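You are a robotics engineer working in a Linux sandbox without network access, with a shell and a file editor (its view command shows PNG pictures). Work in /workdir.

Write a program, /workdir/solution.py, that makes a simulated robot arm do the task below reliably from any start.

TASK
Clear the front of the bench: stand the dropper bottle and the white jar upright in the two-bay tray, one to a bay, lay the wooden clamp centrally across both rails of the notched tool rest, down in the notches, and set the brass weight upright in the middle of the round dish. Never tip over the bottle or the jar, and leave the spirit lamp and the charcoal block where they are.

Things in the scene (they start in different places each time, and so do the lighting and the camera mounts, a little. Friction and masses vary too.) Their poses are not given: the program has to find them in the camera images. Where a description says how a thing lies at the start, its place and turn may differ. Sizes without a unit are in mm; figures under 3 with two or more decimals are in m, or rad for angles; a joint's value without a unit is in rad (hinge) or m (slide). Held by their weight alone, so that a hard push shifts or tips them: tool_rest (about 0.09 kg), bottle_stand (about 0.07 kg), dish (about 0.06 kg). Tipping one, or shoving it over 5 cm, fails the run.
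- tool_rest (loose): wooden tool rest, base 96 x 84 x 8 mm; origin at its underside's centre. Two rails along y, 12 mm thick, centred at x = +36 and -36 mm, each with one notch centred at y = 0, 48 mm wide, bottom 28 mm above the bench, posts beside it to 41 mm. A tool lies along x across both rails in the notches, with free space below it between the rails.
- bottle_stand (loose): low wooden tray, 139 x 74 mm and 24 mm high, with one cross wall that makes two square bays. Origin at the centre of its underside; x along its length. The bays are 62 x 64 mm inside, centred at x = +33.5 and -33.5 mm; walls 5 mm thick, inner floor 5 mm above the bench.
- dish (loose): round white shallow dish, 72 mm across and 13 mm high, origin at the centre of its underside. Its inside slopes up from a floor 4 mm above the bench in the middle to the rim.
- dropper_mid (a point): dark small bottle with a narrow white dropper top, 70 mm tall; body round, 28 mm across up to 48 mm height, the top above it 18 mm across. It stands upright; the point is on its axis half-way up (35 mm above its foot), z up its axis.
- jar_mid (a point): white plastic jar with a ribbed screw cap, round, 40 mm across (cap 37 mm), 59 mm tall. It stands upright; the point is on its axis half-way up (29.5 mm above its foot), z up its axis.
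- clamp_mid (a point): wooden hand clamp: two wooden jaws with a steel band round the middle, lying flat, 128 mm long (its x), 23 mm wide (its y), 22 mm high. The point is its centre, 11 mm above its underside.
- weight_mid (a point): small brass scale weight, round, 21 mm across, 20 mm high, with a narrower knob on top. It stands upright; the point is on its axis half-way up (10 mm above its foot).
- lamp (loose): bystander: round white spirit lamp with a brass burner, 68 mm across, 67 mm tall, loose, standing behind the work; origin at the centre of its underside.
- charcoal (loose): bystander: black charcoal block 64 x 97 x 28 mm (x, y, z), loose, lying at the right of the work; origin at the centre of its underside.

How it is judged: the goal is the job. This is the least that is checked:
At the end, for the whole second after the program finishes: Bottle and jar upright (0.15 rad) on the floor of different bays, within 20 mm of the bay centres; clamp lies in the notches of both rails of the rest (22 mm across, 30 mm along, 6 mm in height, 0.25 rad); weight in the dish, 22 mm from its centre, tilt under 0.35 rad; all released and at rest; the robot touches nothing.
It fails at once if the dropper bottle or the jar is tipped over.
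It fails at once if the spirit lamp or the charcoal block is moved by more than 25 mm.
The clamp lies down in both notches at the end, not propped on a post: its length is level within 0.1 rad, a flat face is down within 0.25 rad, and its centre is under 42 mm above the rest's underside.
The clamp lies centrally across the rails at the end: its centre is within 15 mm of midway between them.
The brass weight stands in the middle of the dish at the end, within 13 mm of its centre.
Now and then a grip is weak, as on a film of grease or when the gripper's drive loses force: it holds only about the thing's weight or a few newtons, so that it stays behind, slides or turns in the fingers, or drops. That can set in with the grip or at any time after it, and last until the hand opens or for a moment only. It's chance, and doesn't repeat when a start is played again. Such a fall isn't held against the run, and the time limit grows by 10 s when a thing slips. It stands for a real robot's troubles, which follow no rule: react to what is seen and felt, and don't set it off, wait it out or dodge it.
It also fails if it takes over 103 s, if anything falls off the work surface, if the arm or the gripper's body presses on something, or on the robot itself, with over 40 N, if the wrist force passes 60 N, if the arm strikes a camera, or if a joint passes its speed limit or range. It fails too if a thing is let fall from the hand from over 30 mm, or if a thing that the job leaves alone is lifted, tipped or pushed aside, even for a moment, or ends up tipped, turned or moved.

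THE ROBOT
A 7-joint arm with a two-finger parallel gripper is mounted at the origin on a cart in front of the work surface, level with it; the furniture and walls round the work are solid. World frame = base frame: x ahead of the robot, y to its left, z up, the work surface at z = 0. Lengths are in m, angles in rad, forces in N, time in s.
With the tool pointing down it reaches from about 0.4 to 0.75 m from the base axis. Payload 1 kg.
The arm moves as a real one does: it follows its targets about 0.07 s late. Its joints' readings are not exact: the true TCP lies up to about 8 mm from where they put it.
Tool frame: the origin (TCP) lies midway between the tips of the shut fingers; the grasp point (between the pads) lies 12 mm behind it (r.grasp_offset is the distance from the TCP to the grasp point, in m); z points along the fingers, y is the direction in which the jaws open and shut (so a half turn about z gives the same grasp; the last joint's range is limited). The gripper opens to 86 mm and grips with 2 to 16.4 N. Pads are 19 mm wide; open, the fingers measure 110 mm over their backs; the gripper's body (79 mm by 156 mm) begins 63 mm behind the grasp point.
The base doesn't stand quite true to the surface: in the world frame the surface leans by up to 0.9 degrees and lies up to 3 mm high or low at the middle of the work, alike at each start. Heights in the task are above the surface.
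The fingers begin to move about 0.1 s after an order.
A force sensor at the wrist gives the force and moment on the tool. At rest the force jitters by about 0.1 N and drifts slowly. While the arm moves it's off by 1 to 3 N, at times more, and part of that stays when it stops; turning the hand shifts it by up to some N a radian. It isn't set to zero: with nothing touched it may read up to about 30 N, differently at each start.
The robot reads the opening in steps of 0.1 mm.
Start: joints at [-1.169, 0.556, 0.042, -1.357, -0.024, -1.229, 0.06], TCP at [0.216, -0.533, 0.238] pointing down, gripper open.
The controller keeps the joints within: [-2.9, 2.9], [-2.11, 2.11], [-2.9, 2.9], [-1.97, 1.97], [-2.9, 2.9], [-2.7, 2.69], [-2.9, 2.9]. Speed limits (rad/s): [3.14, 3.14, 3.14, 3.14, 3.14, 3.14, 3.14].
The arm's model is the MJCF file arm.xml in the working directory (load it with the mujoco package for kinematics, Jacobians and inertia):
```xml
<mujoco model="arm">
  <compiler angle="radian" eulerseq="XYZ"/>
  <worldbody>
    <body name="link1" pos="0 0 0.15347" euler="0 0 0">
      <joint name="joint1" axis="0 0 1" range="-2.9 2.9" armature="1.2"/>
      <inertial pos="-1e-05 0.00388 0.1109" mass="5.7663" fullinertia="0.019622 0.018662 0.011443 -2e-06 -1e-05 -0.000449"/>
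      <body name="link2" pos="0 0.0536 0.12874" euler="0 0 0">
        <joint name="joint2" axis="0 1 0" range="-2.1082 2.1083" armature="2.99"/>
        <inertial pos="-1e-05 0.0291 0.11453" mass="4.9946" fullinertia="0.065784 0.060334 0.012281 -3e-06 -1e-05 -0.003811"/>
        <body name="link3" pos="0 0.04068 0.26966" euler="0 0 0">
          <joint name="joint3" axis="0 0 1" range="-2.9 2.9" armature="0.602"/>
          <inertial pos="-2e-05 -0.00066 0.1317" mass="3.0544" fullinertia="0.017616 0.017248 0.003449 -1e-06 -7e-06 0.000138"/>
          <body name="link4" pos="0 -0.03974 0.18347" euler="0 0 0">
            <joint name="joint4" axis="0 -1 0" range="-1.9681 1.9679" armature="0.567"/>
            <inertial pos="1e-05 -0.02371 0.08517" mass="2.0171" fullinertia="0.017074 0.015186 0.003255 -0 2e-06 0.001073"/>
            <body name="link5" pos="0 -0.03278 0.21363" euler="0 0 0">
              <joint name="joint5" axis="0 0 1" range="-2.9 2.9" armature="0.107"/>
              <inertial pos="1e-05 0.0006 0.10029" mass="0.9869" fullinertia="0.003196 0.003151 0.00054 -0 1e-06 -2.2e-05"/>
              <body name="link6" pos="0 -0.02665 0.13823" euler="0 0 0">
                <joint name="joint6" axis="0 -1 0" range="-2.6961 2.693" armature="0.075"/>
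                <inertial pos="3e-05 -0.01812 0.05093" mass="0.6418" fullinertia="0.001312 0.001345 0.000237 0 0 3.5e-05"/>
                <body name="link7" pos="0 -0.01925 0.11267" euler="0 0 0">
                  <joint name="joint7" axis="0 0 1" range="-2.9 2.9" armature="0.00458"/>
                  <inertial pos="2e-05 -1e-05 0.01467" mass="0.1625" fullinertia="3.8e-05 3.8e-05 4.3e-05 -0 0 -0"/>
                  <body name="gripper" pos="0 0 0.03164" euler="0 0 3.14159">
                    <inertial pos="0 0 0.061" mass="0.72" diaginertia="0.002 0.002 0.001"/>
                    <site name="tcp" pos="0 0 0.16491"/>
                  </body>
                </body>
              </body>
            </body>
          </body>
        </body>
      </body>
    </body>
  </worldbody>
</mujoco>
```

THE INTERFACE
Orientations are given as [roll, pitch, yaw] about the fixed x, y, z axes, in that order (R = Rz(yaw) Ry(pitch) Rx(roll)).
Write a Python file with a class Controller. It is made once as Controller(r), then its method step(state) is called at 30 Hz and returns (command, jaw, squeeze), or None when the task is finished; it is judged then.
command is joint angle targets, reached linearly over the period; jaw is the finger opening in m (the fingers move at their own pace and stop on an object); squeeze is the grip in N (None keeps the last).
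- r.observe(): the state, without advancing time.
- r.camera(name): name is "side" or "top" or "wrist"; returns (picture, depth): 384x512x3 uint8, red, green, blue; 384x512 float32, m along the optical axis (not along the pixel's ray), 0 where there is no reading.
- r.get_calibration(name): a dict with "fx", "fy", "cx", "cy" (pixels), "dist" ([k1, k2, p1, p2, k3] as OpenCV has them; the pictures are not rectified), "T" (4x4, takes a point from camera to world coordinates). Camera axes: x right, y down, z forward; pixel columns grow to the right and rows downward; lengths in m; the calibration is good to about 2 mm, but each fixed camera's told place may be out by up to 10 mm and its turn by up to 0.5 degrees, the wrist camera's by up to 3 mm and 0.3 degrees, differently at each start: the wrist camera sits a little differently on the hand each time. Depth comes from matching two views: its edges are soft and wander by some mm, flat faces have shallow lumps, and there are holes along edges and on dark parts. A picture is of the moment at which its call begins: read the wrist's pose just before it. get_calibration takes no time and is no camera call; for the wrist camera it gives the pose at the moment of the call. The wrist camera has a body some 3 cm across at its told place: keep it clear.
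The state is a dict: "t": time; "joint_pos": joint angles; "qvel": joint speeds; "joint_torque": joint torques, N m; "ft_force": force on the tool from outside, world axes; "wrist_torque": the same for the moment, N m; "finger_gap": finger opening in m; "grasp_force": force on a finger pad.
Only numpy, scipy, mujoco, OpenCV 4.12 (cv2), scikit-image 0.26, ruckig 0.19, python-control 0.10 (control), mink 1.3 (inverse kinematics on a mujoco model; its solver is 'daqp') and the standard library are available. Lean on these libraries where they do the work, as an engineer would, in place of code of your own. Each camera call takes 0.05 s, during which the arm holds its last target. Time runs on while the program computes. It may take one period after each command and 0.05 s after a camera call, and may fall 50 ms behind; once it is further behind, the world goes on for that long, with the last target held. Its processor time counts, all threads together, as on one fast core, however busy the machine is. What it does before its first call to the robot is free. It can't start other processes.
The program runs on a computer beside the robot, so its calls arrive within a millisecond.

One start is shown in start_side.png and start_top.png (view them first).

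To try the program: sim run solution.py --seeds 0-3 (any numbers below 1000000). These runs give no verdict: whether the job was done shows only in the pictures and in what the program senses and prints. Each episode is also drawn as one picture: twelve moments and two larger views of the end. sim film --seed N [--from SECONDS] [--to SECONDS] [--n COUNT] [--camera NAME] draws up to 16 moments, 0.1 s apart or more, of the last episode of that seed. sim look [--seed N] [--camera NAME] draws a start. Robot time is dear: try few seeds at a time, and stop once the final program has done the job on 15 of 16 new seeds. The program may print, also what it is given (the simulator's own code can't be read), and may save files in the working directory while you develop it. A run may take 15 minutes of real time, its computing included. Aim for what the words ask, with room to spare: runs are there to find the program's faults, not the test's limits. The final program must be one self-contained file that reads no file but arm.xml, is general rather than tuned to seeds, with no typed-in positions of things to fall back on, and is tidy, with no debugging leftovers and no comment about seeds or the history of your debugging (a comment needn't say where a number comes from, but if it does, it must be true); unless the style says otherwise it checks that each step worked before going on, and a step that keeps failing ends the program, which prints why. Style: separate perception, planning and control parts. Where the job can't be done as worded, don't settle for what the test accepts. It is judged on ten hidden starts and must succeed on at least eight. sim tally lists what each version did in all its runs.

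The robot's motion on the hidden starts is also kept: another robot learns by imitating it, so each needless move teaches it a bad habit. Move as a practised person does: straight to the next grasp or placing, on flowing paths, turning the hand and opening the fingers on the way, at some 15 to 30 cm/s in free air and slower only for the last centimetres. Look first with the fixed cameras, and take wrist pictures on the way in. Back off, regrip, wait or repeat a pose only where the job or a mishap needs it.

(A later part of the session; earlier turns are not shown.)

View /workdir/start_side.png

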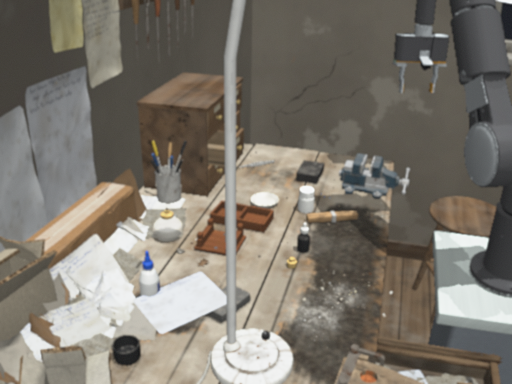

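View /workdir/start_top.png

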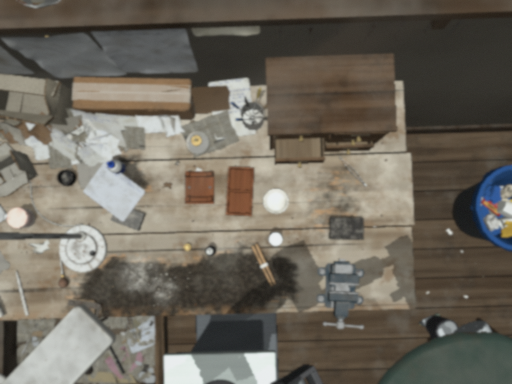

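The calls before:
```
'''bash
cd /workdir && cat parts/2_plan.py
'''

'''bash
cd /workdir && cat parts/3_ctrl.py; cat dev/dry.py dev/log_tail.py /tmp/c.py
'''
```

```text
# ======================================================================================================
# Planning
# ======================================================================================================

POSE_METRIC = np.array([1, 1, 1, 0.16, 0.25])   # m of travel that a unit of each coordinate counts as


class Path:
    """A rise, a crossing and a descent joined by rounded corners, with the time at which each pose is due."""
    CRUISE = 0.25
    TOUCH = 0.06            # speed over the last centimetre
    ACCELERATION = 1.0
    CORNER = (0.04, 0.065)  # vertical and horizontal extent
    STRAIGHT = 0.012        # least vertical run at each end

    def __init__(self, poses, slow_end=True):
        steps = np.linalg.norm(np.diff(poses, axis=0) * POSE_METRIC, axis=1)
        along = np.r_[0, np.cumsum(steps)]
        self.length = max(along[-1], MM)
        even = np.linspace(0, self.length, int(self.length / MM) + 5)
        self.poses = np.stack([np.interp(even, along, column) for column in poses.T], 1)
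        pitch = even[1]
        bend = np.gradient(np.gradient(ndimage.gaussian_filter1d(self.poses[:, :3], 3, axis=0, mode="nearest"),
                                       pitch, axis=0), pitch, axis=0)
        curvature = np.linalg.norm(bend, axis=1) * (np.minimum(even, self.length - even) > 12 * MM)
        squared = np.minimum(self.CRUISE ** 2, self.ACCELERATION / (curvature + 1e-6))
        if slow_end:
            squared[even > self.length - 6 * MM] = self.TOUCH ** 2
        middle = np.argmin(np.linalg.norm((self.poses - (poses[0] + poses[-1]) / 2)[:, :2], axis=1))
        squared[middle::-1] = np.minimum.accumulate(squared[middle::-1])    # no spurts before or after a corner
        squared[middle:] = np.minimum.accumulate(squared[middle:])
        ramp = 2 * self.ACCELERATION * even
        squared = np.minimum(np.minimum.accumulate(squared - ramp) + ramp,
                             np.minimum.accumulate((squared + ramp)[::-1])[::-1] - ramp)
        speed = ndimage.gaussian_filter1d(np.sqrt(squared), 4, mode="nearest")
        self.times = np.r_[0, np.cumsum(pitch / speed[1:])]

    def at(self, time):
        return np.array([np.interp(time, self.times, column) for column in self.poses.T])

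    @classmethod
    def arch(cls, start, goal, floor, slow_end=True):
        """The lowest arch from start to goal that stays above `floor`, a function of poses."""
        distance = np.linalg.norm(((goal - start) * POSE_METRIC)[[0, 1, 3, 4]])
        if distance < 3 * MM:
            return cls(np.array([start, goal]), slow_end)
        shares = np.linspace(0, 1, int(distance / (8 * MM)) + 3)
        lowest = floor(start + shares[:, None] * (goal - start))
        ends = np.array([start[2], goal[2]])
        rise = min(cls.CORNER[0], 0.01 + distance / 2)
        run = min(cls.CORNER[1] / distance, 0.5)
        in_the_open = ends > lowest[[0, -1]] + 2 * MM
        tops = np.where(in_the_open, ends, np.maximum(ends + cls.STRAIGHT + rise, lowest[[0, -1]] + 0.5 * rise))
        tops = np.maximum(tops, min(tops.max(), tops.min() + 0.1 * distance))
        t = np.linspace(0, 1, 25)[:, None]
        while True:
            corners = np.array([[0, tops[0]], [1, tops[1]]])
            pieces = []
            for corner, other, end in zip(corners, corners[::-1], ends):
                foot = np.array([corner[0], max(end, corner[1] - rise)])
                curve = (1 - t) ** 2 * foot + 2 * t * (1 - t) * corner + t ** 2 * (corner + run * (other - corner))
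                pieces.append(np.vstack([[corner[0], end], curve]))
            share, height = np.vstack([pieces[0], pieces[1][::-1]]).T
            probes = np.clip(shares, min(3 * MM / distance, 0.5), max(1 - 3 * MM / distance, 0.5))
            short = lowest - np.interp(probes, share, height)
            worst = short.argmax()
            if short[worst] < MM:
                break
            lean = np.clip([1.6 - 2 * shares[worst], 2 * shares[worst] - 0.4], 0, 1)
            tops += min(short[worst], 0.01) * lean / lean.max()
        poses = start + share[:, None] * (goal - start)
        poses[:, 2] = height
        return cls(poses, slow_end)


def facing(name, pose, yaw):
    """The same attitude of a thing, described with the yaw closest to the given one."""
    if SHAPES[name].on_end(pose):
        return np.r_[pose[:3], yaw, abs(pose[4])]
    flips = round((yaw - pose[3]) / np.pi)
    return np.r_[pose[:3], pose[3] + flips * np.pi, pose[4] * (-1) ** flips]


@dataclass
class Transfer:
    """How one thing is taken and put down."""
    name: str
    yaw_from: float
    yaw_to: float
    grip: np.ndarray
    cost: float
    stage: np.ndarray | None    # where it is laid on the bench, if it cannot go to its seat in one move


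class Planner:
    """Chooses the order of the work, how the hand is turned at each end of a transfer, and the paths.

    Costs are counted in m of travel.
    """
    SIDE_MARGIN = 9 * MM
    TOP_MARGIN = 9 * MM
    COLLISION = 10.0
    CROWDING = ((3 * MM, 1.5), (9 * MM, 0.3), (15 * MM, 0.08), (21 * MM, 0.03))     # margin, cost
    TURN_COST = 0.04
    PITCH_COST = 0.3
    PITCHES = (0, 0.13, -0.13, 0.25, -0.25, 0.5, -0.5, np.pi / 4, -np.pi / 4)
    MAX_PITCH = 0.85
    YAW_RANGE = (-2.8, 1.6)     # about the bearing from the base; keeps the last joint within its range

    def __init__(self, world, arm, camera_place):
        self.world, self.arm = world, arm
        self.bays = {}
        across, along = np.linspace(-1, 1, 7) * BODY_HALF[0], np.linspace(-1, 1, 13) * BODY_HALF[1]
        self.body = np.vstack([lattice(across, along, [BODY_HEIGHT]),
                               lattice(across[[0, -1]], along[::2], [0.12, 0.165]),
                               lattice(*[[-0.05, 0, 0.05]] * 2, [0.22, 0.3]),
                               camera_place + lattice(*[[-0.018, 0, 0.018]] * 2, [-0.018])])

    @staticmethod
    def opening(name, releasing=False):
        return SHAPES[name].size[1] + (9 * MM if releasing else 22 * MM)

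    def outline(self, gaps, name=None, grip=None):
        """Points on the underside of the hand at each of the openings, and of what it holds."""
        sides = (np.array(gaps)[:, None] / 2 + np.array([0, 0.5, 1]) * FINGER_THICKNESS).ravel()
        parts = [self.body, lattice([-FINGER_HALF_WIDTH, 0, FINGER_HALF_WIDTH], np.r_[sides, -sides], [0, 0.04])]
        if name:
            parts.append(to_world(holding(np.zeros(5), grip), SHAPES[name].skin[:250]))
        return np.vstack(parts)

    def floor(self, heights, hands, outline):
        """For each pose of the hand, the lowest height of the TCP at which the outline clears the map."""
        points = to_world(hands, outline)
        depth = heights[Grid.cells(points)] + level(self.world.plane, points) - points[..., 2]
        return hands[..., 2] + depth.max(-1)

    def route(self, start, goal, gaps, name=None, grip=None, slow_end=True):
        """A path for the hand, which may hold the named thing and have any of the given openings."""
        heights = Grid.widen(self.world.heights(self.world.others(name)), self.SIDE_MARGIN) + self.TOP_MARGIN
        outline = self.outline(gaps, name, grip)
        return Path.arch(start, goal, lambda hands: self.floor(heights, hands, outline), slow_end)

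    def crowding(self, poses):
        """The cost of hand poses for bringing an outline close to the clutter or to the things at `poses`."""
        bare, padded = (np.where(heights > 0, heights, -1) for heights in
                        (self.world.heights(poses, padded=False), self.world.heights(poses)))
        layers = [(bare, self.COLLISION)]
        layers += [(Grid.widen(padded, margin) + margin / 2, cost) for margin, cost in self.CROWDING]
        return lambda hands, outline: sum(cost * (self.floor(layer, hands, outline) > hands[:, 2])
                                          for layer, cost in layers)

    def seat(self, name):
        """Where a thing belongs."""
        holder = self.world.poses[ITEMS[name].holder]
        place = to_world(holder, np.array([[self.bays.get(name, 0) * BAY_OFFSET, 0, ITEMS[name].seat]]))[0]
        return np.r_[place, holder[3], 0]

    def in_place(self, name):
        error = self.world.poses[name] - self.seat(name)
        aligned = SHAPES[name].round or abs(np.sin(error[3])) < 0.15
        return aligned and np.hypot(*error[:2]) < ITEMS[name].play and abs(error[2]) < 4 * MM and abs(error[4]) < 0.07

    def facings(self, name, pose):
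        """The same attitude of a thing, described with each yaw that the hand can take there."""
        bearing = np.arctan2(pose[1], pose[0])
        yaws = np.unique([facing(name, pose, yaw)[3].round(6) for yaw in np.arange(-18, 13) * np.pi / 12])
        return np.array([facing(name, pose, yaw) for yaw in yaws
                         if self.YAW_RANGE[0] < yaw - bearing < self.YAW_RANGE[1]])

    @staticmethod
    def grip(name, lean, ends):
        """The best grip that leans a thing by `lean` in the hand.

        For each end of the transfer, `ends` gives the thing's pitch and how far above the thing's lowest
        point the fingertips must stay.
        """
        x, z = lattice(np.arange(-12, 13) * MM, np.arange(0, 80) * MM / 2).T      # of the TCP, in the thing's frame
        miss = np.hypot(x - 0.01 * np.sin(lean), z - ITEMS[name].hold + 0.01 * np.cos(lean))
        for pitch, least in ends:
            corner = z * np.cos(pitch) - x * np.sin(pitch) - FINGER_HALF_WIDTH * abs(np.sin(pitch - lean))
            miss += 10 * np.maximum(SHAPES[name].span(pitch)[0] + least - corner, 0)
        best = miss.argmin()
        return grip_of(np.array([x[best], 0, z[best], 0, -lean]), np.zeros(5))

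    def transfer(self, name, yaw_now, poses, stage=None):
        """The cheapest way to bring a thing to its seat, or to `stage`, with everything at `poses`; or None."""
        others = {other: pose for other, pose in poses.items() if other != name}
        taking = putting = self.crowding(others)
        target, tips = stage, 3 * MM
        if stage is None:
            del others[ITEMS[name].holder]
            target, tips, putting = self.seat(name), ITEMS[name].tips, self.crowding(others)
        sources, targets = self.facings(name, poses[name]), self.facings(name, target)
        best, limit = None, self.COLLISION
        for pitch, start, end in itertools.product(self.PITCHES, np.unique(sources[:, 4]), np.unique(targets[:, 4])):
            lean = end - pitch
            pitching = self.PITCH_COST * (abs(start - lean) + abs(pitch))
            if abs(start - lean) > self.MAX_PITCH or pitching >= limit:
                continue
            grip = self.grip(name, lean, ((start, 3 * MM), (end, tips)))
            takes = hand_for(sources[sources[:, 4] == start], grip)
            puts = hand_for(targets[targets[:, 4] == end], grip)
            first, second = takes[:, 3, None], puts[:, 3]
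            turning = abs(first - yaw_now) + abs(second - first) + 0.6 * (first ** 2 + second ** 2)
            cost = (pitching + self.TURN_COST * turning + taking(takes, self.outline([self.opening(name)]))[:, None]
                    + putting(puts, self.outline([self.opening(name, releasing=True)])))
            while cost.min() < limit:
                i, j = np.unravel_index(cost.argmin(), cost.shape)
                if not self.arm.reaches(takes[i]):
                    cost[i] = np.inf
                elif not self.arm.reaches(puts[j]):
                    cost[:, j] = np.inf
                else:
                    best, limit = Transfer(name, takes[i, 3], puts[j, 3], grip, cost[i, j], stage), cost[i, j]
        return best

    def next_transfer(self, name, yaw_now):
        """The transfer to a thing's seat or, for a fallen thing that has no good one, to a better lie."""
        poses = self.world.poses
        best = self.transfer(name, yaw_now, poses)
        if not SHAPES[name].round or poses[name][4] == 0 or best and best.cost < 1.5:
            return best
        limit = best.cost if best else np.inf
        aslant = self.grip(name, np.pi / 4, [(np.pi / 2, 3 * MM)])
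        for yaw in np.arange(-4, 4) * np.pi / 4:
            stage = self.free_spot(name, np.r_[poses[name][:3], yaw, np.pi / 2], aslant, JAW_MAX)
            onward = self.transfer(name, 0.0, {**poses, name: stage})
            there = onward and onward.cost < limit and self.transfer(name, yaw_now, poses, stage)
            if there and there.cost + onward.cost < limit:
                best, limit = there, there.cost + onward.cost
        return best

    def free_spot(self, name, pose, grip, gap):
        """The nearest pose on the open bench at which a held thing can be set down in the given attitude."""
        spots = self.world.on_bench(name, pose + 4 * offsets(0.04, 0.04))
        distance = np.hypot(*spots[:, :2].T)
        spots = spots[(distance > 0.39) & (distance < 0.68) & (spots[:, 0] > 1.4 * abs(spots[:, 1]))]
        crowding = self.crowding(self.world.others(name))
        cost = 0.5 * crowding(hand_for(spots, grip), self.outline([gap], name, grip))
        return spots[np.argmin(cost + np.hypot(*(spots - pose)[:, :2].T))]

    def above(self, hand, gap):
        """The hand's pose lifted clear of everything below it."""
        heights = Grid.widen(self.world.heights(self.world.poses), self.SIDE_MARGIN)
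        return np.r_[hand[:2], max(hand[2], self.floor(heights, hand, self.outline([gap])) + 0.025), hand[3:]]

    def vantages(self, pose):
        """Poses of the hand from which to look for a thing that was lost near `pose`."""
        bearing, distance = np.arctan2(pose[1], pose[0]), np.hypot(*pose[:2])
        for back, turn, height in ((0.03, 0, 0.12), (0.12, 0, 0.17), (0.03, -0.3, 0.17), (0.03, 0.3, 0.17)):
            radius, angle = np.clip(distance - back, 0.42, 0.6), np.clip(bearing + turn, -0.6, 0.25)
            yield self.above(np.array([radius * np.cos(angle), radius * np.sin(angle), height, 0, 0]), JAW_MAX)

    def order(self, hand):
        """The order with the least travel and crowding. Also assigns the bays, the farther one first."""
        tray = self.world.poses["tray"]
        far = np.sign(tray[:2] @ rotation(tray)[:2, 0])
        options = []
        for names in itertools.permutations(ITEMS):
            self.bays = dict(zip((name for name in names if ITEMS[name].holder == "tray"), (far, -far)))
            stops = [hand] + [pose for name in names for pose in (self.world.poses[name], self.seat(name))]
            options.append((np.linalg.norm(np.diff(stops, axis=0)[:, :2], axis=1).sum(), names, self.bays))
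        options.sort(key=lambda option: option[0])
        best, known = (np.inf, *options[0][1:]), {}
        for cost, names, self.bays in options[:12]:
            poses = dict(self.world.poses)
            for count, name in enumerate(names):
                if cost > best[0]:
                    break
                key = (name, frozenset(names[:count]), self.bays["jar"])
                if key not in known:
                    transfer = self.transfer(name, 0.0, poses)
                    known[key] = transfer.cost if transfer else np.inf
                cost += known[key]
                poses[name] = self.seat(name)
            if cost < best[0]:
                best = (cost, names, self.bays)
        _, names, self.bays = best
        return list(names)
```

```text
# ======================================================================================================
# Control
# ======================================================================================================

class Arm:
    """Kinematics. The elbow is carried low and to the left, where it passes under the bench lamp's head
    and keeps joint 4 off its limit at short reach."""
    FLIP = np.diag([1.0, -1.0, -1.0])   # between the hand's frame and the tool's
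    SHOULDER = 1.28
    SWING_TIME = 1.7

    def __init__(self):
        self.model = mujoco.MjModel.from_xml_path("arm.xml")
        self.data = mujoco.MjData(self.model)
        self.config = mink.Configuration(self.model)
        self.tcp = mink.FrameTask("tcp", "site", position_cost=1.0, orientation_cost=0.5)
        self.elbow = mink.PostureTask(self.model, cost=[0, 0.03, 0, 0, 0, 0, 0])
        speeds = {self.model.joint(i).name: 2.6 for i in range(self.model.njnt)}
        self.limits = [mink.ConfigurationLimit(self.model, min_distance_from_limits=0.02),
                       mink.VelocityLimit(self.model, speeds)]
        self.rest = None
        self.swing = 0.0

    def start(self, joints):
        self.rest = np.array(joints)
        self.config.update(self.rest)
        self.elbow.set_target(self.rest)

    def frame(self, joints):
        """The hand's frame as a 4x4 matrix."""
        self.data.qpos[:] = joints
        mujoco.mj_kinematics(self.model, self.data)
        frame = np.eye(4)
        frame[:3, :3] = self.data.site_xmat[0].reshape(3, 3) @ self.FLIP
        frame[:3, 3] = self.data.site_xpos[0]
        return frame

    def pose(self, joints, yaw_near=0.0):
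        frame = self.frame(joints)
        yaw = np.arctan2(-frame[0, 1], frame[1, 1])
        return np.r_[frame[:3, 3], np.unwrap([yaw_near, yaw])[1], np.arctan2(-frame[2, 0], frame[2, 2])]

    def reaches(self, pose):
        """Whether the arm can hold the hand at this pose without cramping or swinging far to the left."""
        wrist = to_world(pose, np.array([[0, 0, 0.309]]))[0] - [0, 0, 0.282]    # from the shoulder
        if not 0.375 < np.linalg.norm(wrist) < 0.75 or np.arctan2(wrist[1], wrist[0]) > 0.4:
            return False
        if abs(pose[4]) < 0.3:
            return True
        trial = mink.Configuration(self.model, self.config.q)
        start = self.pose(trial.q)
        for share in np.linspace(0, 1.1, 23).clip(0, 1):
            self._solve(trial, start + share * (pose - start), 0.2)
        on_target = np.linalg.norm(self.tcp.compute_error(trial)) < 2 * MM
        return on_target and trial.q[5] < -0.35 and (abs(trial.q) < self.model.jnt_range[:, 1] - 0.05).all()

    def _solve(self, config, pose, period):
        attitude = mink.SO3.from_matrix(rotation(pose) @ self.FLIP)
        self.tcp.set_target(mink.SE3.from_rotation_and_translation(attitude, pose[:3]))
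        velocity = mink.solve_ik(config, [self.tcp, self.elbow], period, "daqp", 1e-6, limits=self.limits)
        config.integrate_inplace(velocity, period)

    def joints_for(self, pose, period):
        """The joint targets for the next pose along a path."""
        self.swing = min(self.swing + period / self.SWING_TIME, 1.0)
        posture = self.rest.copy()
        posture[1] += (self.SHOULDER - posture[1]) * self.swing ** 3 * (10 - 15 * self.swing + 6 * self.swing ** 2)
        self.elbow.set_target(posture)
        for part in (0.9, 0.1):
            self._solve(self.config, pose, part * DT)
        return self.config.q.copy()


class Smooth:
    """A value that goes to its target with limited speed, acceleration and jerk."""

    def __init__(self, speed, acceleration, jerk):
        size = len(speed)
        self.solver, self.plan, self.input = ruckig.Ruckig(size), ruckig.Trajectory(size), ruckig.InputParameter(size)
        self.input.max_velocity, self.input.max_acceleration, self.input.max_jerk = speed, acceleration, jerk
        self.value = np.zeros(size)
        self.change(target_position=self.value)

    def change(self, **settings):
        for key, setting in settings.items():
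            setattr(self.input, key, setting)
        self.solver.calculate(self.input, self.plan)
        self.time = 0.0

    def advance(self, period):
        self.time = min(self.time + period, self.plan.duration)
        position, velocity, acceleration = self.plan.at_time(self.time)
        self.input.current_position, self.input.current_velocity = position, velocity
        self.input.current_acceleration = acceleration
        self.value = np.array(position)

    @property
    def time_left(self):
        return self.plan.duration - self.time


class Glide:
    """A run along a path, whose end can be corrected on the way."""

    def __init__(self, path):
        self.path = path
        self.pose = self.start = path.poses[0]
        self.goal = path.poses[-1]
        self.clock = Smooth([1.0], [3.9], [40.0])
        self.clock.change(target_position=[path.times[-1]])
        self.shift = Smooth(*(limit / POSE_METRIC for limit in (0.12, 0.7, 8.0)))
        self.slowed = False

    def aim(self, goal):
        """Moves the end of the run. A large, late correction slows the run so that it is made in the air."""
        if np.hypot(*(goal - self.goal)[:2]) > 5 * MM and self.to_cross < 0.04:
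            self.clock.change(max_velocity=[0.4])
            self.slowed = True
        self.goal = goal
        self.shift.change(target_position=goal - self.path.poses[-1])

    def brake(self):
        self.slowed = False
        self.clock.change(control_interface=ruckig.ControlInterface.Velocity, max_acceleration=[7.0], max_jerk=[150.0])
        self.shift.change(control_interface=ruckig.ControlInterface.Velocity)

    def advance(self, period):
        if self.slowed and self.shift.time_left < 0.1:
            self.clock.change(max_velocity=[1.0])
            self.slowed = False
        self.clock.advance(period)
        self.shift.advance(period)
        self.pose = self.path.at(self.clock.value[0]) + self.shift.value
        return self.pose

    @property
    def crossed(self):
        return np.hypot(*(self.pose - self.shift.value - self.start)[:2])

    @property
    def to_cross(self):
        return np.hypot(*(self.pose - self.shift.value - self.path.poses[-1])[:2])

    @property
    def time_left(self):
        return max(self.clock.time_left, self.shift.time_left)

    @property
    def done(self):
        return self.time_left <= 0


class Controller:
    """Runs the job as a generator that yields one command per period."""
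    SQUEEZE = 15.0
    TRIES = 6
    BUMP = 9.0      # change of wrist force that counts as running into something
    TOUCH = 3.0     # rise of wrist force that counts as the held thing meeting its support
    # The arm holds its target during a camera call. Running the path's clock at these rates in the two
    # periods before the call, and in reverse order after it, keeps the arm moving and stops it from ringing.
    BRIDGE = (0.8, 1.55)

    def __init__(self, r):
        self.arm = Arm()
        self.survey = Survey()
        self.robot = r
        self.state = r.observe()
        self.joints = np.array(self.state["joint_pos"])
        self.arm.start(self.joints)
        self.pose = self.arm.pose(self.joints)      # as commanded
        self.jaw = JAW_MAX
        self.glide = None
        self.rates = deque()
        self.forces = deque(maxlen=12)
        self.wrist = self.world = self.planner = None
        self.placed = set()
        self.held = None            # the transfer under way
        self.held_gap = 0.0
        self.program = self.run()

    def step(self, state):
        self.state = state
        self.forces.append(np.array(state["ft_force"]))
        return next(self.program, None)

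    # -- the job ---------------------------------------------------------------------------------------

    def run(self):
        try:
            order = self.first_look()
            tries = Counter()
            while todo := [name for name in order if name not in self.placed]:
                name = self.held.name if self.held else todo[0]
                try:
                    yield from self.move(name, last=len(todo) == 1)
                except Mishap as mishap:
                    yield from self.recover(name, mishap, tries)
            yield from self.withdraw()
            print("Done: all four things were seen in their places.")
        except GiveUp as reason:
            print(f"Stopped: {reason}.")
            yield from self.halt()

    def first_look(self):
        """Surveys the bench and returns the order of the work."""
        picture, depth = self.robot.camera("top")
        calibration = self.robot.get_calibration("top")
        self.world = World(*self.survey.run(Camera(calibration, 1, 0.15), picture, depth, calibration["T"], self.pose))
        state = self.robot.observe()
        calibration = self.robot.get_calibration("wrist")
        self.wrist = WristCamera(calibration, self.arm.frame(state["joint_pos"]), self.robot.camera("wrist")[1],
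                                 state["finger_gap"])
        self.planner = Planner(self.world, self.arm, self.wrist.mount[:3, 3])
        return self.planner.order(self.pose)

    def move(self, name, last):
        """Brings a thing to its seat. After the last one the hand is lifted away for a final check."""
        if not self.held:
            if self.planner.in_place(name):
                raise Mishap(f"the {name} has left its place")
            yield from self.fetch(name)
        yield from self.deliver(name)
        if last:
            yield from self.withdraw()
            yield from self.check_placed(name)

    def fetch(self, name):
        """Goes to a thing, correcting the aim from wrist pictures on the way, and grips it."""
        transfer = self.planner.next_transfer(name, self.pose[3])
        if transfer is None:
            raise GiveUp(f"the {name} lies where the hand cannot take it")
        opening = self.planner.opening(name)

        def source():
            return facing(name, self.world.poses[name], transfer.yaw_from)

        goal = hand_for(source(), transfer.grip)
        if np.linalg.norm(((goal - self.pose) * POSE_METRIC)[[0, 1, 3, 4]]) < 8 * MM:
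            glide = self.begin(Path(np.array([self.pose, goal])))
        else:
            glide = self.begin(self.planner.route(self.pose, goal, (self.jaw, opening)))
            yield from self.follow(lambda: glide.crossed > 5 * MM)
        self.jaw = opening
        if not self.world.errors:
            yield from self.follow(lambda: glide.to_cross < 0.15)
            yield from self.look()
            glide.aim(hand_for(source(), transfer.grip))
        yield from self.follow(lambda: glide.to_cross < 0.028)
        view, _ = yield from self.look()
        if not self.world.update(view, name):
            raise Mishap(f"the {name} is not where it was last seen")
        glide.aim(hand_for(source(), transfer.grip))
        yield from self.follow(lambda: glide.time_left < 0.13)
        yield from self.close(name)
        transfer.grip = grip_of(self.measured(), source())
        self.held, self.held_gap = transfer, self.state["finger_gap"]
        self.world.handled.add(name)

    def close(self, name):
        self.jaw = 0.0
        gaps = deque(maxlen=8)
        while len(gaps) < 3 or self.state["grasp_force"] < 0.7 * self.SQUEEZE or gaps[-2] - gaps[-1] > 3 * MM:
            yield self.advance()
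            gaps.append(self.state["finger_gap"])
            if len(gaps) == gaps.maxlen and gaps[0] - gaps[-1] < 0.5 * MM:
                raise Mishap(f"the grip on the {name} is weak")
        if abs(gaps[-1] - SHAPES[name].size[1]) > 5 * MM:
            raise Mishap(f"the fingers missed the {name}")

    def deliver(self, name):
        """Carries the held thing to its seat, watching it and the holder on the way, and lets it go."""
        transfer, holder = self.held, ITEMS[name].holder

        def goal():
            target = self.planner.seat(name) if transfer.stage is None else transfer.stage
            return hand_for(facing(name, target, transfer.yaw_to), transfer.grip)

        glide = self.begin(self.planner.route(self.pose, goal(), (self.held_gap,), name, transfer.grip))
        if glide.to_cross > 0.04:
            yield from self.follow(lambda: glide.pose[2] > glide.start[2] + 10 * MM or glide.crossed > 5 * MM)
            _, in_hand = yield from self.look()
            self.check_held(in_hand)
            glide.aim(goal())
        yield from self.follow(lambda: glide.to_cross < 0.028)
        view, in_hand = yield from self.look()
        self.check_held(in_hand)
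        if not self.world.update(view, holder, 0.15) and not self.world.confirmed(holder):
            raise Mishap(f"the {holder} is not where it was first seen")
        glide.aim(goal())
        yield from self.land()
        yield from self.release(name)
        if transfer.stage is not None:
            raise Mishap(f"the {name} could not be stood up in one move")
        yield from self.check_placed(name)

    def land(self):
        """Follows the path to its end, or until the held thing touches down just short of it."""
        def touched():
            near = np.linalg.norm((self.measured() - self.glide.goal)[:3]) < 5 * MM
            return near and self.force_change()[2] > self.TOUCH

        yield from self.follow(touched)
        if touched():
            self.pose = np.r_[self.pose[:2], self.measured()[2] + 0.5 * MM, self.pose[3:]]
            self.joints = self.arm.joints_for(self.pose, DT)
            self.glide = None

    def release(self, name):
        self.world.put(name, holding(self.measured(), self.held.grip))
        self.held = None
        yield from self.open(max(self.planner.opening(name, releasing=True), self.state["finger_gap"] + 9 * MM))

    def open(self, width):
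        """Opens the fingers, and returns as soon as they are under way."""
        self.jaw = min(width, JAW_MAX)
        loose = min(self.state["finger_gap"] + MM, self.jaw - 2 * MM)
        for _ in range(30):
            yield self.command()
            if self.state["finger_gap"] > loose:
                return
        raise GiveUp("the fingers do not open")

    def withdraw(self):
        """Lifts the hand clear of whatever is under it."""
        goal = self.planner.above(self.pose, self.jaw)
        if goal[2] > self.pose[2] + 10 * MM:
            self.begin(Path(np.array([self.pose, goal]), slow_end=False))
            yield from self.follow()

    # -- recovery --------------------------------------------------------------------------------------

    def recover(self, name, mishap, tries):
        """Gets back to a known state: the thing either sits well in the hand or lies where it has been seen."""
        while True:
            print(f"{self.state['t']:.1f} s: {mishap}")
            tries[name] += 2 if isinstance(mishap, Bump) else 1
            if tries[name] >= self.TRIES:
                raise GiveUp(f"too many tries with the {name} have failed, the last because {mishap}")
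            try:
                yield from self.halt()
                if isinstance(mishap, Bump):
                    yield from self.back_off()
                if self.held:
                    yield from self.secure(name, isinstance(mishap, Slip))
                if not self.held:
                    yield from self.find(name)
                    if self.planner.in_place(name):
                        self.placed.add(name)
                return
            except Mishap as another:
                mishap = another

    def back_off(self):
        self.begin(Path(np.array([self.pose, self.measured() + [0, 0, 0.02, 0, 0]]), slow_end=False))
        while not self.glide.done:
            yield self.advance()

    def secure(self, name, slipped):
        """Finds out how the thing sits in the hand. If it has slipped, it is set down to be gripped anew."""
        transfer, shape = self.held, SHAPES[name]
        if self.state["finger_gap"] < 4 * MM or self.state["grasp_force"] == 0:
            self.world.put(name, self.world.on_bench(name, self.measured() * [1, 1, 1, 1, 0]))
            self.held = None
            return
        view, in_hand = yield from self.look()
        guess = holding(np.zeros(5), transfer.grip) - [0, 0, 16 * MM, 0, 0]
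        pose = in_hand.locate(shape, guess, offsets(8 * MM, 0, 24 * MM), (0, 1, 2), 0.2)
        if pose is None:
            pose = in_hand.locate(shape, guess, offsets(12 * MM, 0, 24 * MM, 0, 0.9), (0, 1, 2, 4), 0.2)
        if pose is not None:
            transfer.grip = pose[[0, 2, 4]]
        self.held_gap = self.state["finger_gap"]
        self.world.update(view, ITEMS[name].holder)
        if slipped:
            yield from self.set_down(name)

    def set_down(self, name):
        """Puts the held thing in its seat if that is near, or else on the nearest free part of the bench."""
        grip = self.held.grip
        now = holding(self.pose, grip)
        if abs(now[2] - self.world.on_bench(name, now)[2]) > 4 * MM:
            can_stand = abs(grip[2]) < self.planner.MAX_PITCH
            spot = facing(name, self.planner.seat(name), now[3])
            if not can_stand or np.hypot(*(spot - now)[:2]) > 0.06:
                spot = self.planner.free_spot(name, now * [1, 1, 1, 1, not can_stand], grip, self.planner.opening(name))
            self.begin(self.planner.route(self.pose, hand_for(spot, grip), (self.held_gap,), name, grip))
            while not self.glide.done and self.force_change()[2] < 2 * self.TOUCH and self.state["finger_gap"] > 4 * MM:
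                yield self.advance()
            yield from self.halt()
        yield from self.release(name)

    def find(self, name):
        """Looks for a thing that is out of the hand: first from where the hand is, then from higher up."""
        yield from self.open(self.planner.opening(name))
        yield from self.wait(0.1)
        view, _ = yield from self.look()
        if self.world.update(view, name, 0.4):
            return
        for vantage in self.planner.vantages(self.world.poses[name]):
            self.begin(self.planner.route(self.pose, vantage, (self.jaw,), slow_end=False))
            yield from self.follow()
            if (yield from self.search(name)):
                return
        raise GiveUp(f"the {name} cannot be found")

    def search(self, name):
        """Searches the wrist camera's view for a thing, and watches it until it lies still."""
        for _ in range(15):
            view, _ = yield from self.look()
            for other in self.world.others(name):
                self.world.update(view, other, 0.5)
            if not self.world.search(view, name):
                return False
            before = self.world.poses[name]
            yield from self.wait(0.1)
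            view, _ = yield from self.look()
            if self.world.update(view, name) and np.linalg.norm((self.world.poses[name] - before)[:2]) < 2.5 * MM:
                return True
        raise GiveUp(f"the {name} does not come to rest")

    # -- checks ----------------------------------------------------------------------------------------

    def measured(self):
        return self.arm.pose(self.state["joint_pos"], self.pose[3])

    def force_change(self):
        return self.forces[-1] - np.median(self.forces, 0)

    def look(self):
        """Takes a wrist picture and returns its views of the bench and of the hand.

        It also refits whatever only the top camera has seen so far, and checks on what has been placed.
        """
        if self.glide and not self.glide.done:
            self.rates = deque(self.BRIDGE + self.BRIDGE[::-1])
            for _ in self.BRIDGE:
                yield self.advance()
                self.watch()
        state = self.robot.observe()
        depth = self.robot.camera("wrist")[1]
        plane, view, in_hand = self.wrist.views(depth, self.arm.frame(state["joint_pos"]), state["finger_gap"])
        if plane is not None:
            self.world.plane = plane
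        for name in SHAPES:
            if not self.world.confirmed(name):
                self.world.update(view, name, 0.5)
        self.placed -= {name for name in self.placed if self.world.is_gone(view, name)}
        return view, in_hand

    def check_held(self, in_hand):
        """Measures how the held thing sits in the hand. A small shift is allowed for; a large one is a slip."""
        name, grip = self.held.name, self.held.grip
        shape = SHAPES[name]
        free = (0, 1, 2, 4) if shape.size.max() > 0.03 else (0, 1, 2)     # a small thing's tilt is too hard to see
        pose = in_hand.locate(shape, holding(np.zeros(5), grip), offsets(z=4 * MM), free, 0.2)
        if pose is None:
            raise Slip(f"the {name} has shifted in the fingers")
        self.dbg = pose - holding(np.zeros(5), grip)
        change = abs(pose[[0, 2, 4]] - grip)
        if (change > [6 * MM, 4 * MM, 0.2]).any():
            raise Slip(f"the {name} has shifted in the fingers")
        self.held.grip = np.where(change > [2 * MM, 1.5 * MM, 0.06], pose[[0, 2, 4]], grip)

    def check_placed(self, name):
        self.placed.discard(name)
        view, _ = yield from self.look()
        self.world.update(view, ITEMS[name].holder)
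        if not (self.world.update(view, name) and self.planner.in_place(name)):
            raise Mishap(f"the {name} is not in its place")
        self.placed.add(name)

    def watch(self):
        """Checks the grip and the wrist force; called once a period while the hand moves."""
        if self.held and abs(self.state["finger_gap"] - self.held_gap) > 2 * MM:
            raise Slip(f"the {self.held.name} has slipped")
        if self.held and self.state["grasp_force"] < 0.4 * self.SQUEEZE:
            raise Slip(f"the grip on the {self.held.name} has gone weak")
        if np.linalg.norm(self.force_change()) > self.BUMP:
            raise Bump("the hand ran into something")

    # -- motion ----------------------------------------------------------------------------------------

    def command(self):
        return self.joints, self.jaw, self.SQUEEZE

    def begin(self, path):
        self.glide = Glide(path)
        self.rates.clear()
        return self.glide

    def advance(self):
        period = DT * (self.rates.popleft() if self.rates else 1)
        self.pose = self.glide.advance(period)
        self.joints = self.arm.joints_for(self.pose, period)
        return self.command()

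    def follow(self, until=lambda: False):
        """Goes on along the path until the condition holds or the path ends."""
        while not self.glide.done and (self.rates or not until()):
            self.watch()
            yield self.advance()

    def wait(self, seconds):
        for _ in range(round(seconds / DT)):
            yield self.command()

    def halt(self):
        if self.glide and not self.glide.done:
            self.glide.brake()
            self.rates.clear()
            while not self.glide.done:
                yield self.advance()
# offline: plan every saved start and run the IK along the paths
import pickle,glob,time,sys
exec(open('solution.py').read())
np.set_printoptions(precision=2,suppress=True,linewidth=170)
sv=Survey();IM=[]
SP=[(3,(0,0,z),.06) for z in(0,.06,.12)]+[(4,(0,y,0),.056) for y in(-.025,.03,.085)]+[(4,(0,-.033,z),.04) for z in(.06,.1,.14,.18,.22)]+[(5,(0,0,z),.036) for z in(.04,.08,.12)]+[(6,(0,y,0),.04) for y in (-.015,.025,.065)]
for f in sorted(glob.glob('data/g_*.pkl')):
    D=pickle.load(open(f,'rb'));im,d,c=D['top'];arm=Arm();q=D['st']['joint_pos'];arm.start(q);pose=arm.pose(q)
    W=World(*sv.run(Camera(c,1,.15),im,d,c['T'],pose));P=Planner(W,arm,np.array([.073,-.024,.146]))
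    t=time.time();order=P.order(pose);t=time.time()-t;Q=[q];E=[];o=[];X=[];tm=0;top=9
    for n in order:
        t1=time.time();tr=P.next_transfer(n,pose[3]);o.append('%s %.1f>%.1f l%.2f c%.2f'%(n[:3],tr.yaw_from,tr.yaw_to,tr.grip[2],tr.cost))
        for k in(0,1):
            path=P.route(pose,hand_for(facing(n,W.poses[n],tr.yaw_from),tr.grip),(P.opening(n),)) if k==0 else P.route(pose,hand_for(facing(n,P.seat(n),tr.yaw_to),tr.grip),(SHAPES[n].size[1],),n,tr.grip)
            if k==0:tm=max(tm,time.time()-t1)
            g=Glide(path)
            while not g.done:
                pose=g.advance(DT);Q.append(arm.joints_for(pose,DT));E.append(arm.pose(Q[-1],pose[3])-pose);X.append(pose)
                for b,oo,r in SP:
                    p=arm.data.xpos[b]+arm.data.xmat[b].reshape(3,3)@oo
                    l=p-[.255,.215,0];top=min(top,box((l[1]-l[0])*.7071,(l[0]+l[1])*.7071,l[2],.27,.085,.58,.62)-r)
        W.poses[n]=P.seat(n)
    Q=np.array(Q);print('plan %.2f/%.3f T%.1f'%(t,tm,len(Q)*DT),o,'v',abs(np.diff(Q,axis=0)).max()*30//.01/100,'e %.1f'%(abs(np.array(E))[:,:3].max()*1e3),'q4 %.2f top %.2f'%(Q[:,3].min(),top));IM.append((np.array(X),Q))
I=np.full((1200,1700,3),255,np.uint8)
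for k in range(3):
    X,Q=IM[k];s=np.r_[0,np.cumsum(np.linalg.norm(np.diff(X[:,:2],axis=0),axis=1))]
    for a,z in zip(s,X[:,2]):cv2.circle(I,(int(a*800)+10,int(k*400+200-z*800)),1,(0,0,0),-1)
    v=np.linalg.norm(np.diff(X[:,:3],axis=0),axis=1)*30
    cv2.polylines(I,[np.c_[np.arange(len(v))*3.5,k*400+390-v*500].astype(np.int32)],False,(0,0,255))
cv2.imwrite('pics/a.png',I)


import pickle,time as _time
_Base=Controller
class _Rec:
    def __init__(s,r,L): s.r=r;s.L=L
    def observe(s): return s.r.observe()
    def get_calibration(s,n): return s.r.get_calibration(n)
    def camera(s,n):
        st=s.r.observe();o=s.r.camera(n);s.L['pics'].append((n,st,o[0],o[1],s.r.get_calibration(n)));return o
def _f(a,k=1e3): return ' '.join('%.1f'%v for v in np.asarray(a)*k)
class Controller(_Base):
    def __init__(s,r):
        s.L={'pics':[],'log':[],'ev':[]};super().__init__(_Rec(r,s.L));s.id=int(_time.time()*1000)%10**8
    def step(s,st):
        t=_time.process_time()
        try:c=super().step(st)
        except Exception:
            import traceback;traceback.print_exc();c=None
        s.L['log'].append((st,c,s.pose.copy(),s.held.name if s.held else None,_time.process_time()-t))
        if c is None or len(s.L['log'])%150==0:
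            if c is None: print('log',s.id,'survey spread %.1f'%(1e3*np.linalg.norm(np.array(list(s.world.errors.values()))-np.mean(list(s.world.errors.values()),0),axis=1).max()),'minF %.1f'%min([l[0]['grasp_force'] for l in s.L['log'] if l[3]]+[99]))
            if c is None or DUMP_EARLY: pickle.dump(s.L,open('data/r_%d.pkl'%s.id,'wb'))
        return c
    def check_held(s,v):
        g=s.held.grip.copy();s.dbg=None
        try: return super().check_held(v)
        finally:
            if s.dbg is None or abs(s.dbg[[0,2]]).max()>.0025 or abs(s.dbg[4])>.06:print('  %.1f held'%s.state['t'],s.held.name,'d',None if s.dbg is None else _f(s.dbg),'gap %.1f F %.1f'%(s.state['finger_gap']*1e3,s.state['grasp_force']))
    def check_placed(s,n):
        try: yield from super().check_placed(n)
        finally:
            e=s.world.poses[n]-s.planner.seat(n)
            if VERB or abs(e[:2]).max()>.003 or abs(e[2])>.002:print('  %.1f placed'%s.state['t'],n,_f(e))
    def find(s,n):
        yield from super().find(n)
        print('  %.1f found'%s.state['t'],n,_f(s.world.poses[n]))
    def release(s,n):
        if not np.hypot(*(s.planner.seat(n)-s.pose)[:2])<.02:print('  %.1f set down'%s.state['t'],n,_f(s.held.grip))
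        yield from super().release(n)
DUMP_EARLY=False;VERB=False
import pickle,glob
exec(open('solution.py').read())
np.set_printoptions(precision=0,suppress=True,linewidth=190)
D=pickle.load(open(sorted(glob.glob('data/g_*.pkl'))[6],'rb'));im,d,c=D['top'];arm=Arm();q=D['st']['joint_pos'];arm.start(q);pose=arm.pose(q)
W=World(*Survey().run(Camera(c,1,.15),im,d,c['T'],pose));P=Planner(W,arm,np.array([.073,-.024,.146]));print(P.seat('clamp')*1e3,W.poses['clamp']*1e3)
i,j=Grid.cells(P.seat('clamp'));print((Grid.ORIGIN[0]+(i+np.arange(10,44,2))*.003)*1e3);print(W.clutter[i+10:i+44:2,j-30:j+31:5].T*1e3)
for p in(0,-.13,-.25,-.5):
    g=P.grip('clamp',-p,((0,.003),(0,.0035)));h=hand_for(P.seat('clamp'),g)[None]
    print(p,arm.reaches(hand_for(W.poses['clamp'],g)),[round(1e3*(h[0,2]-P.floor(Grid.widen(W.heights({}),m)+m/2,h,P.body)[0])) for m in(.003,.009,.015,.021)])
```

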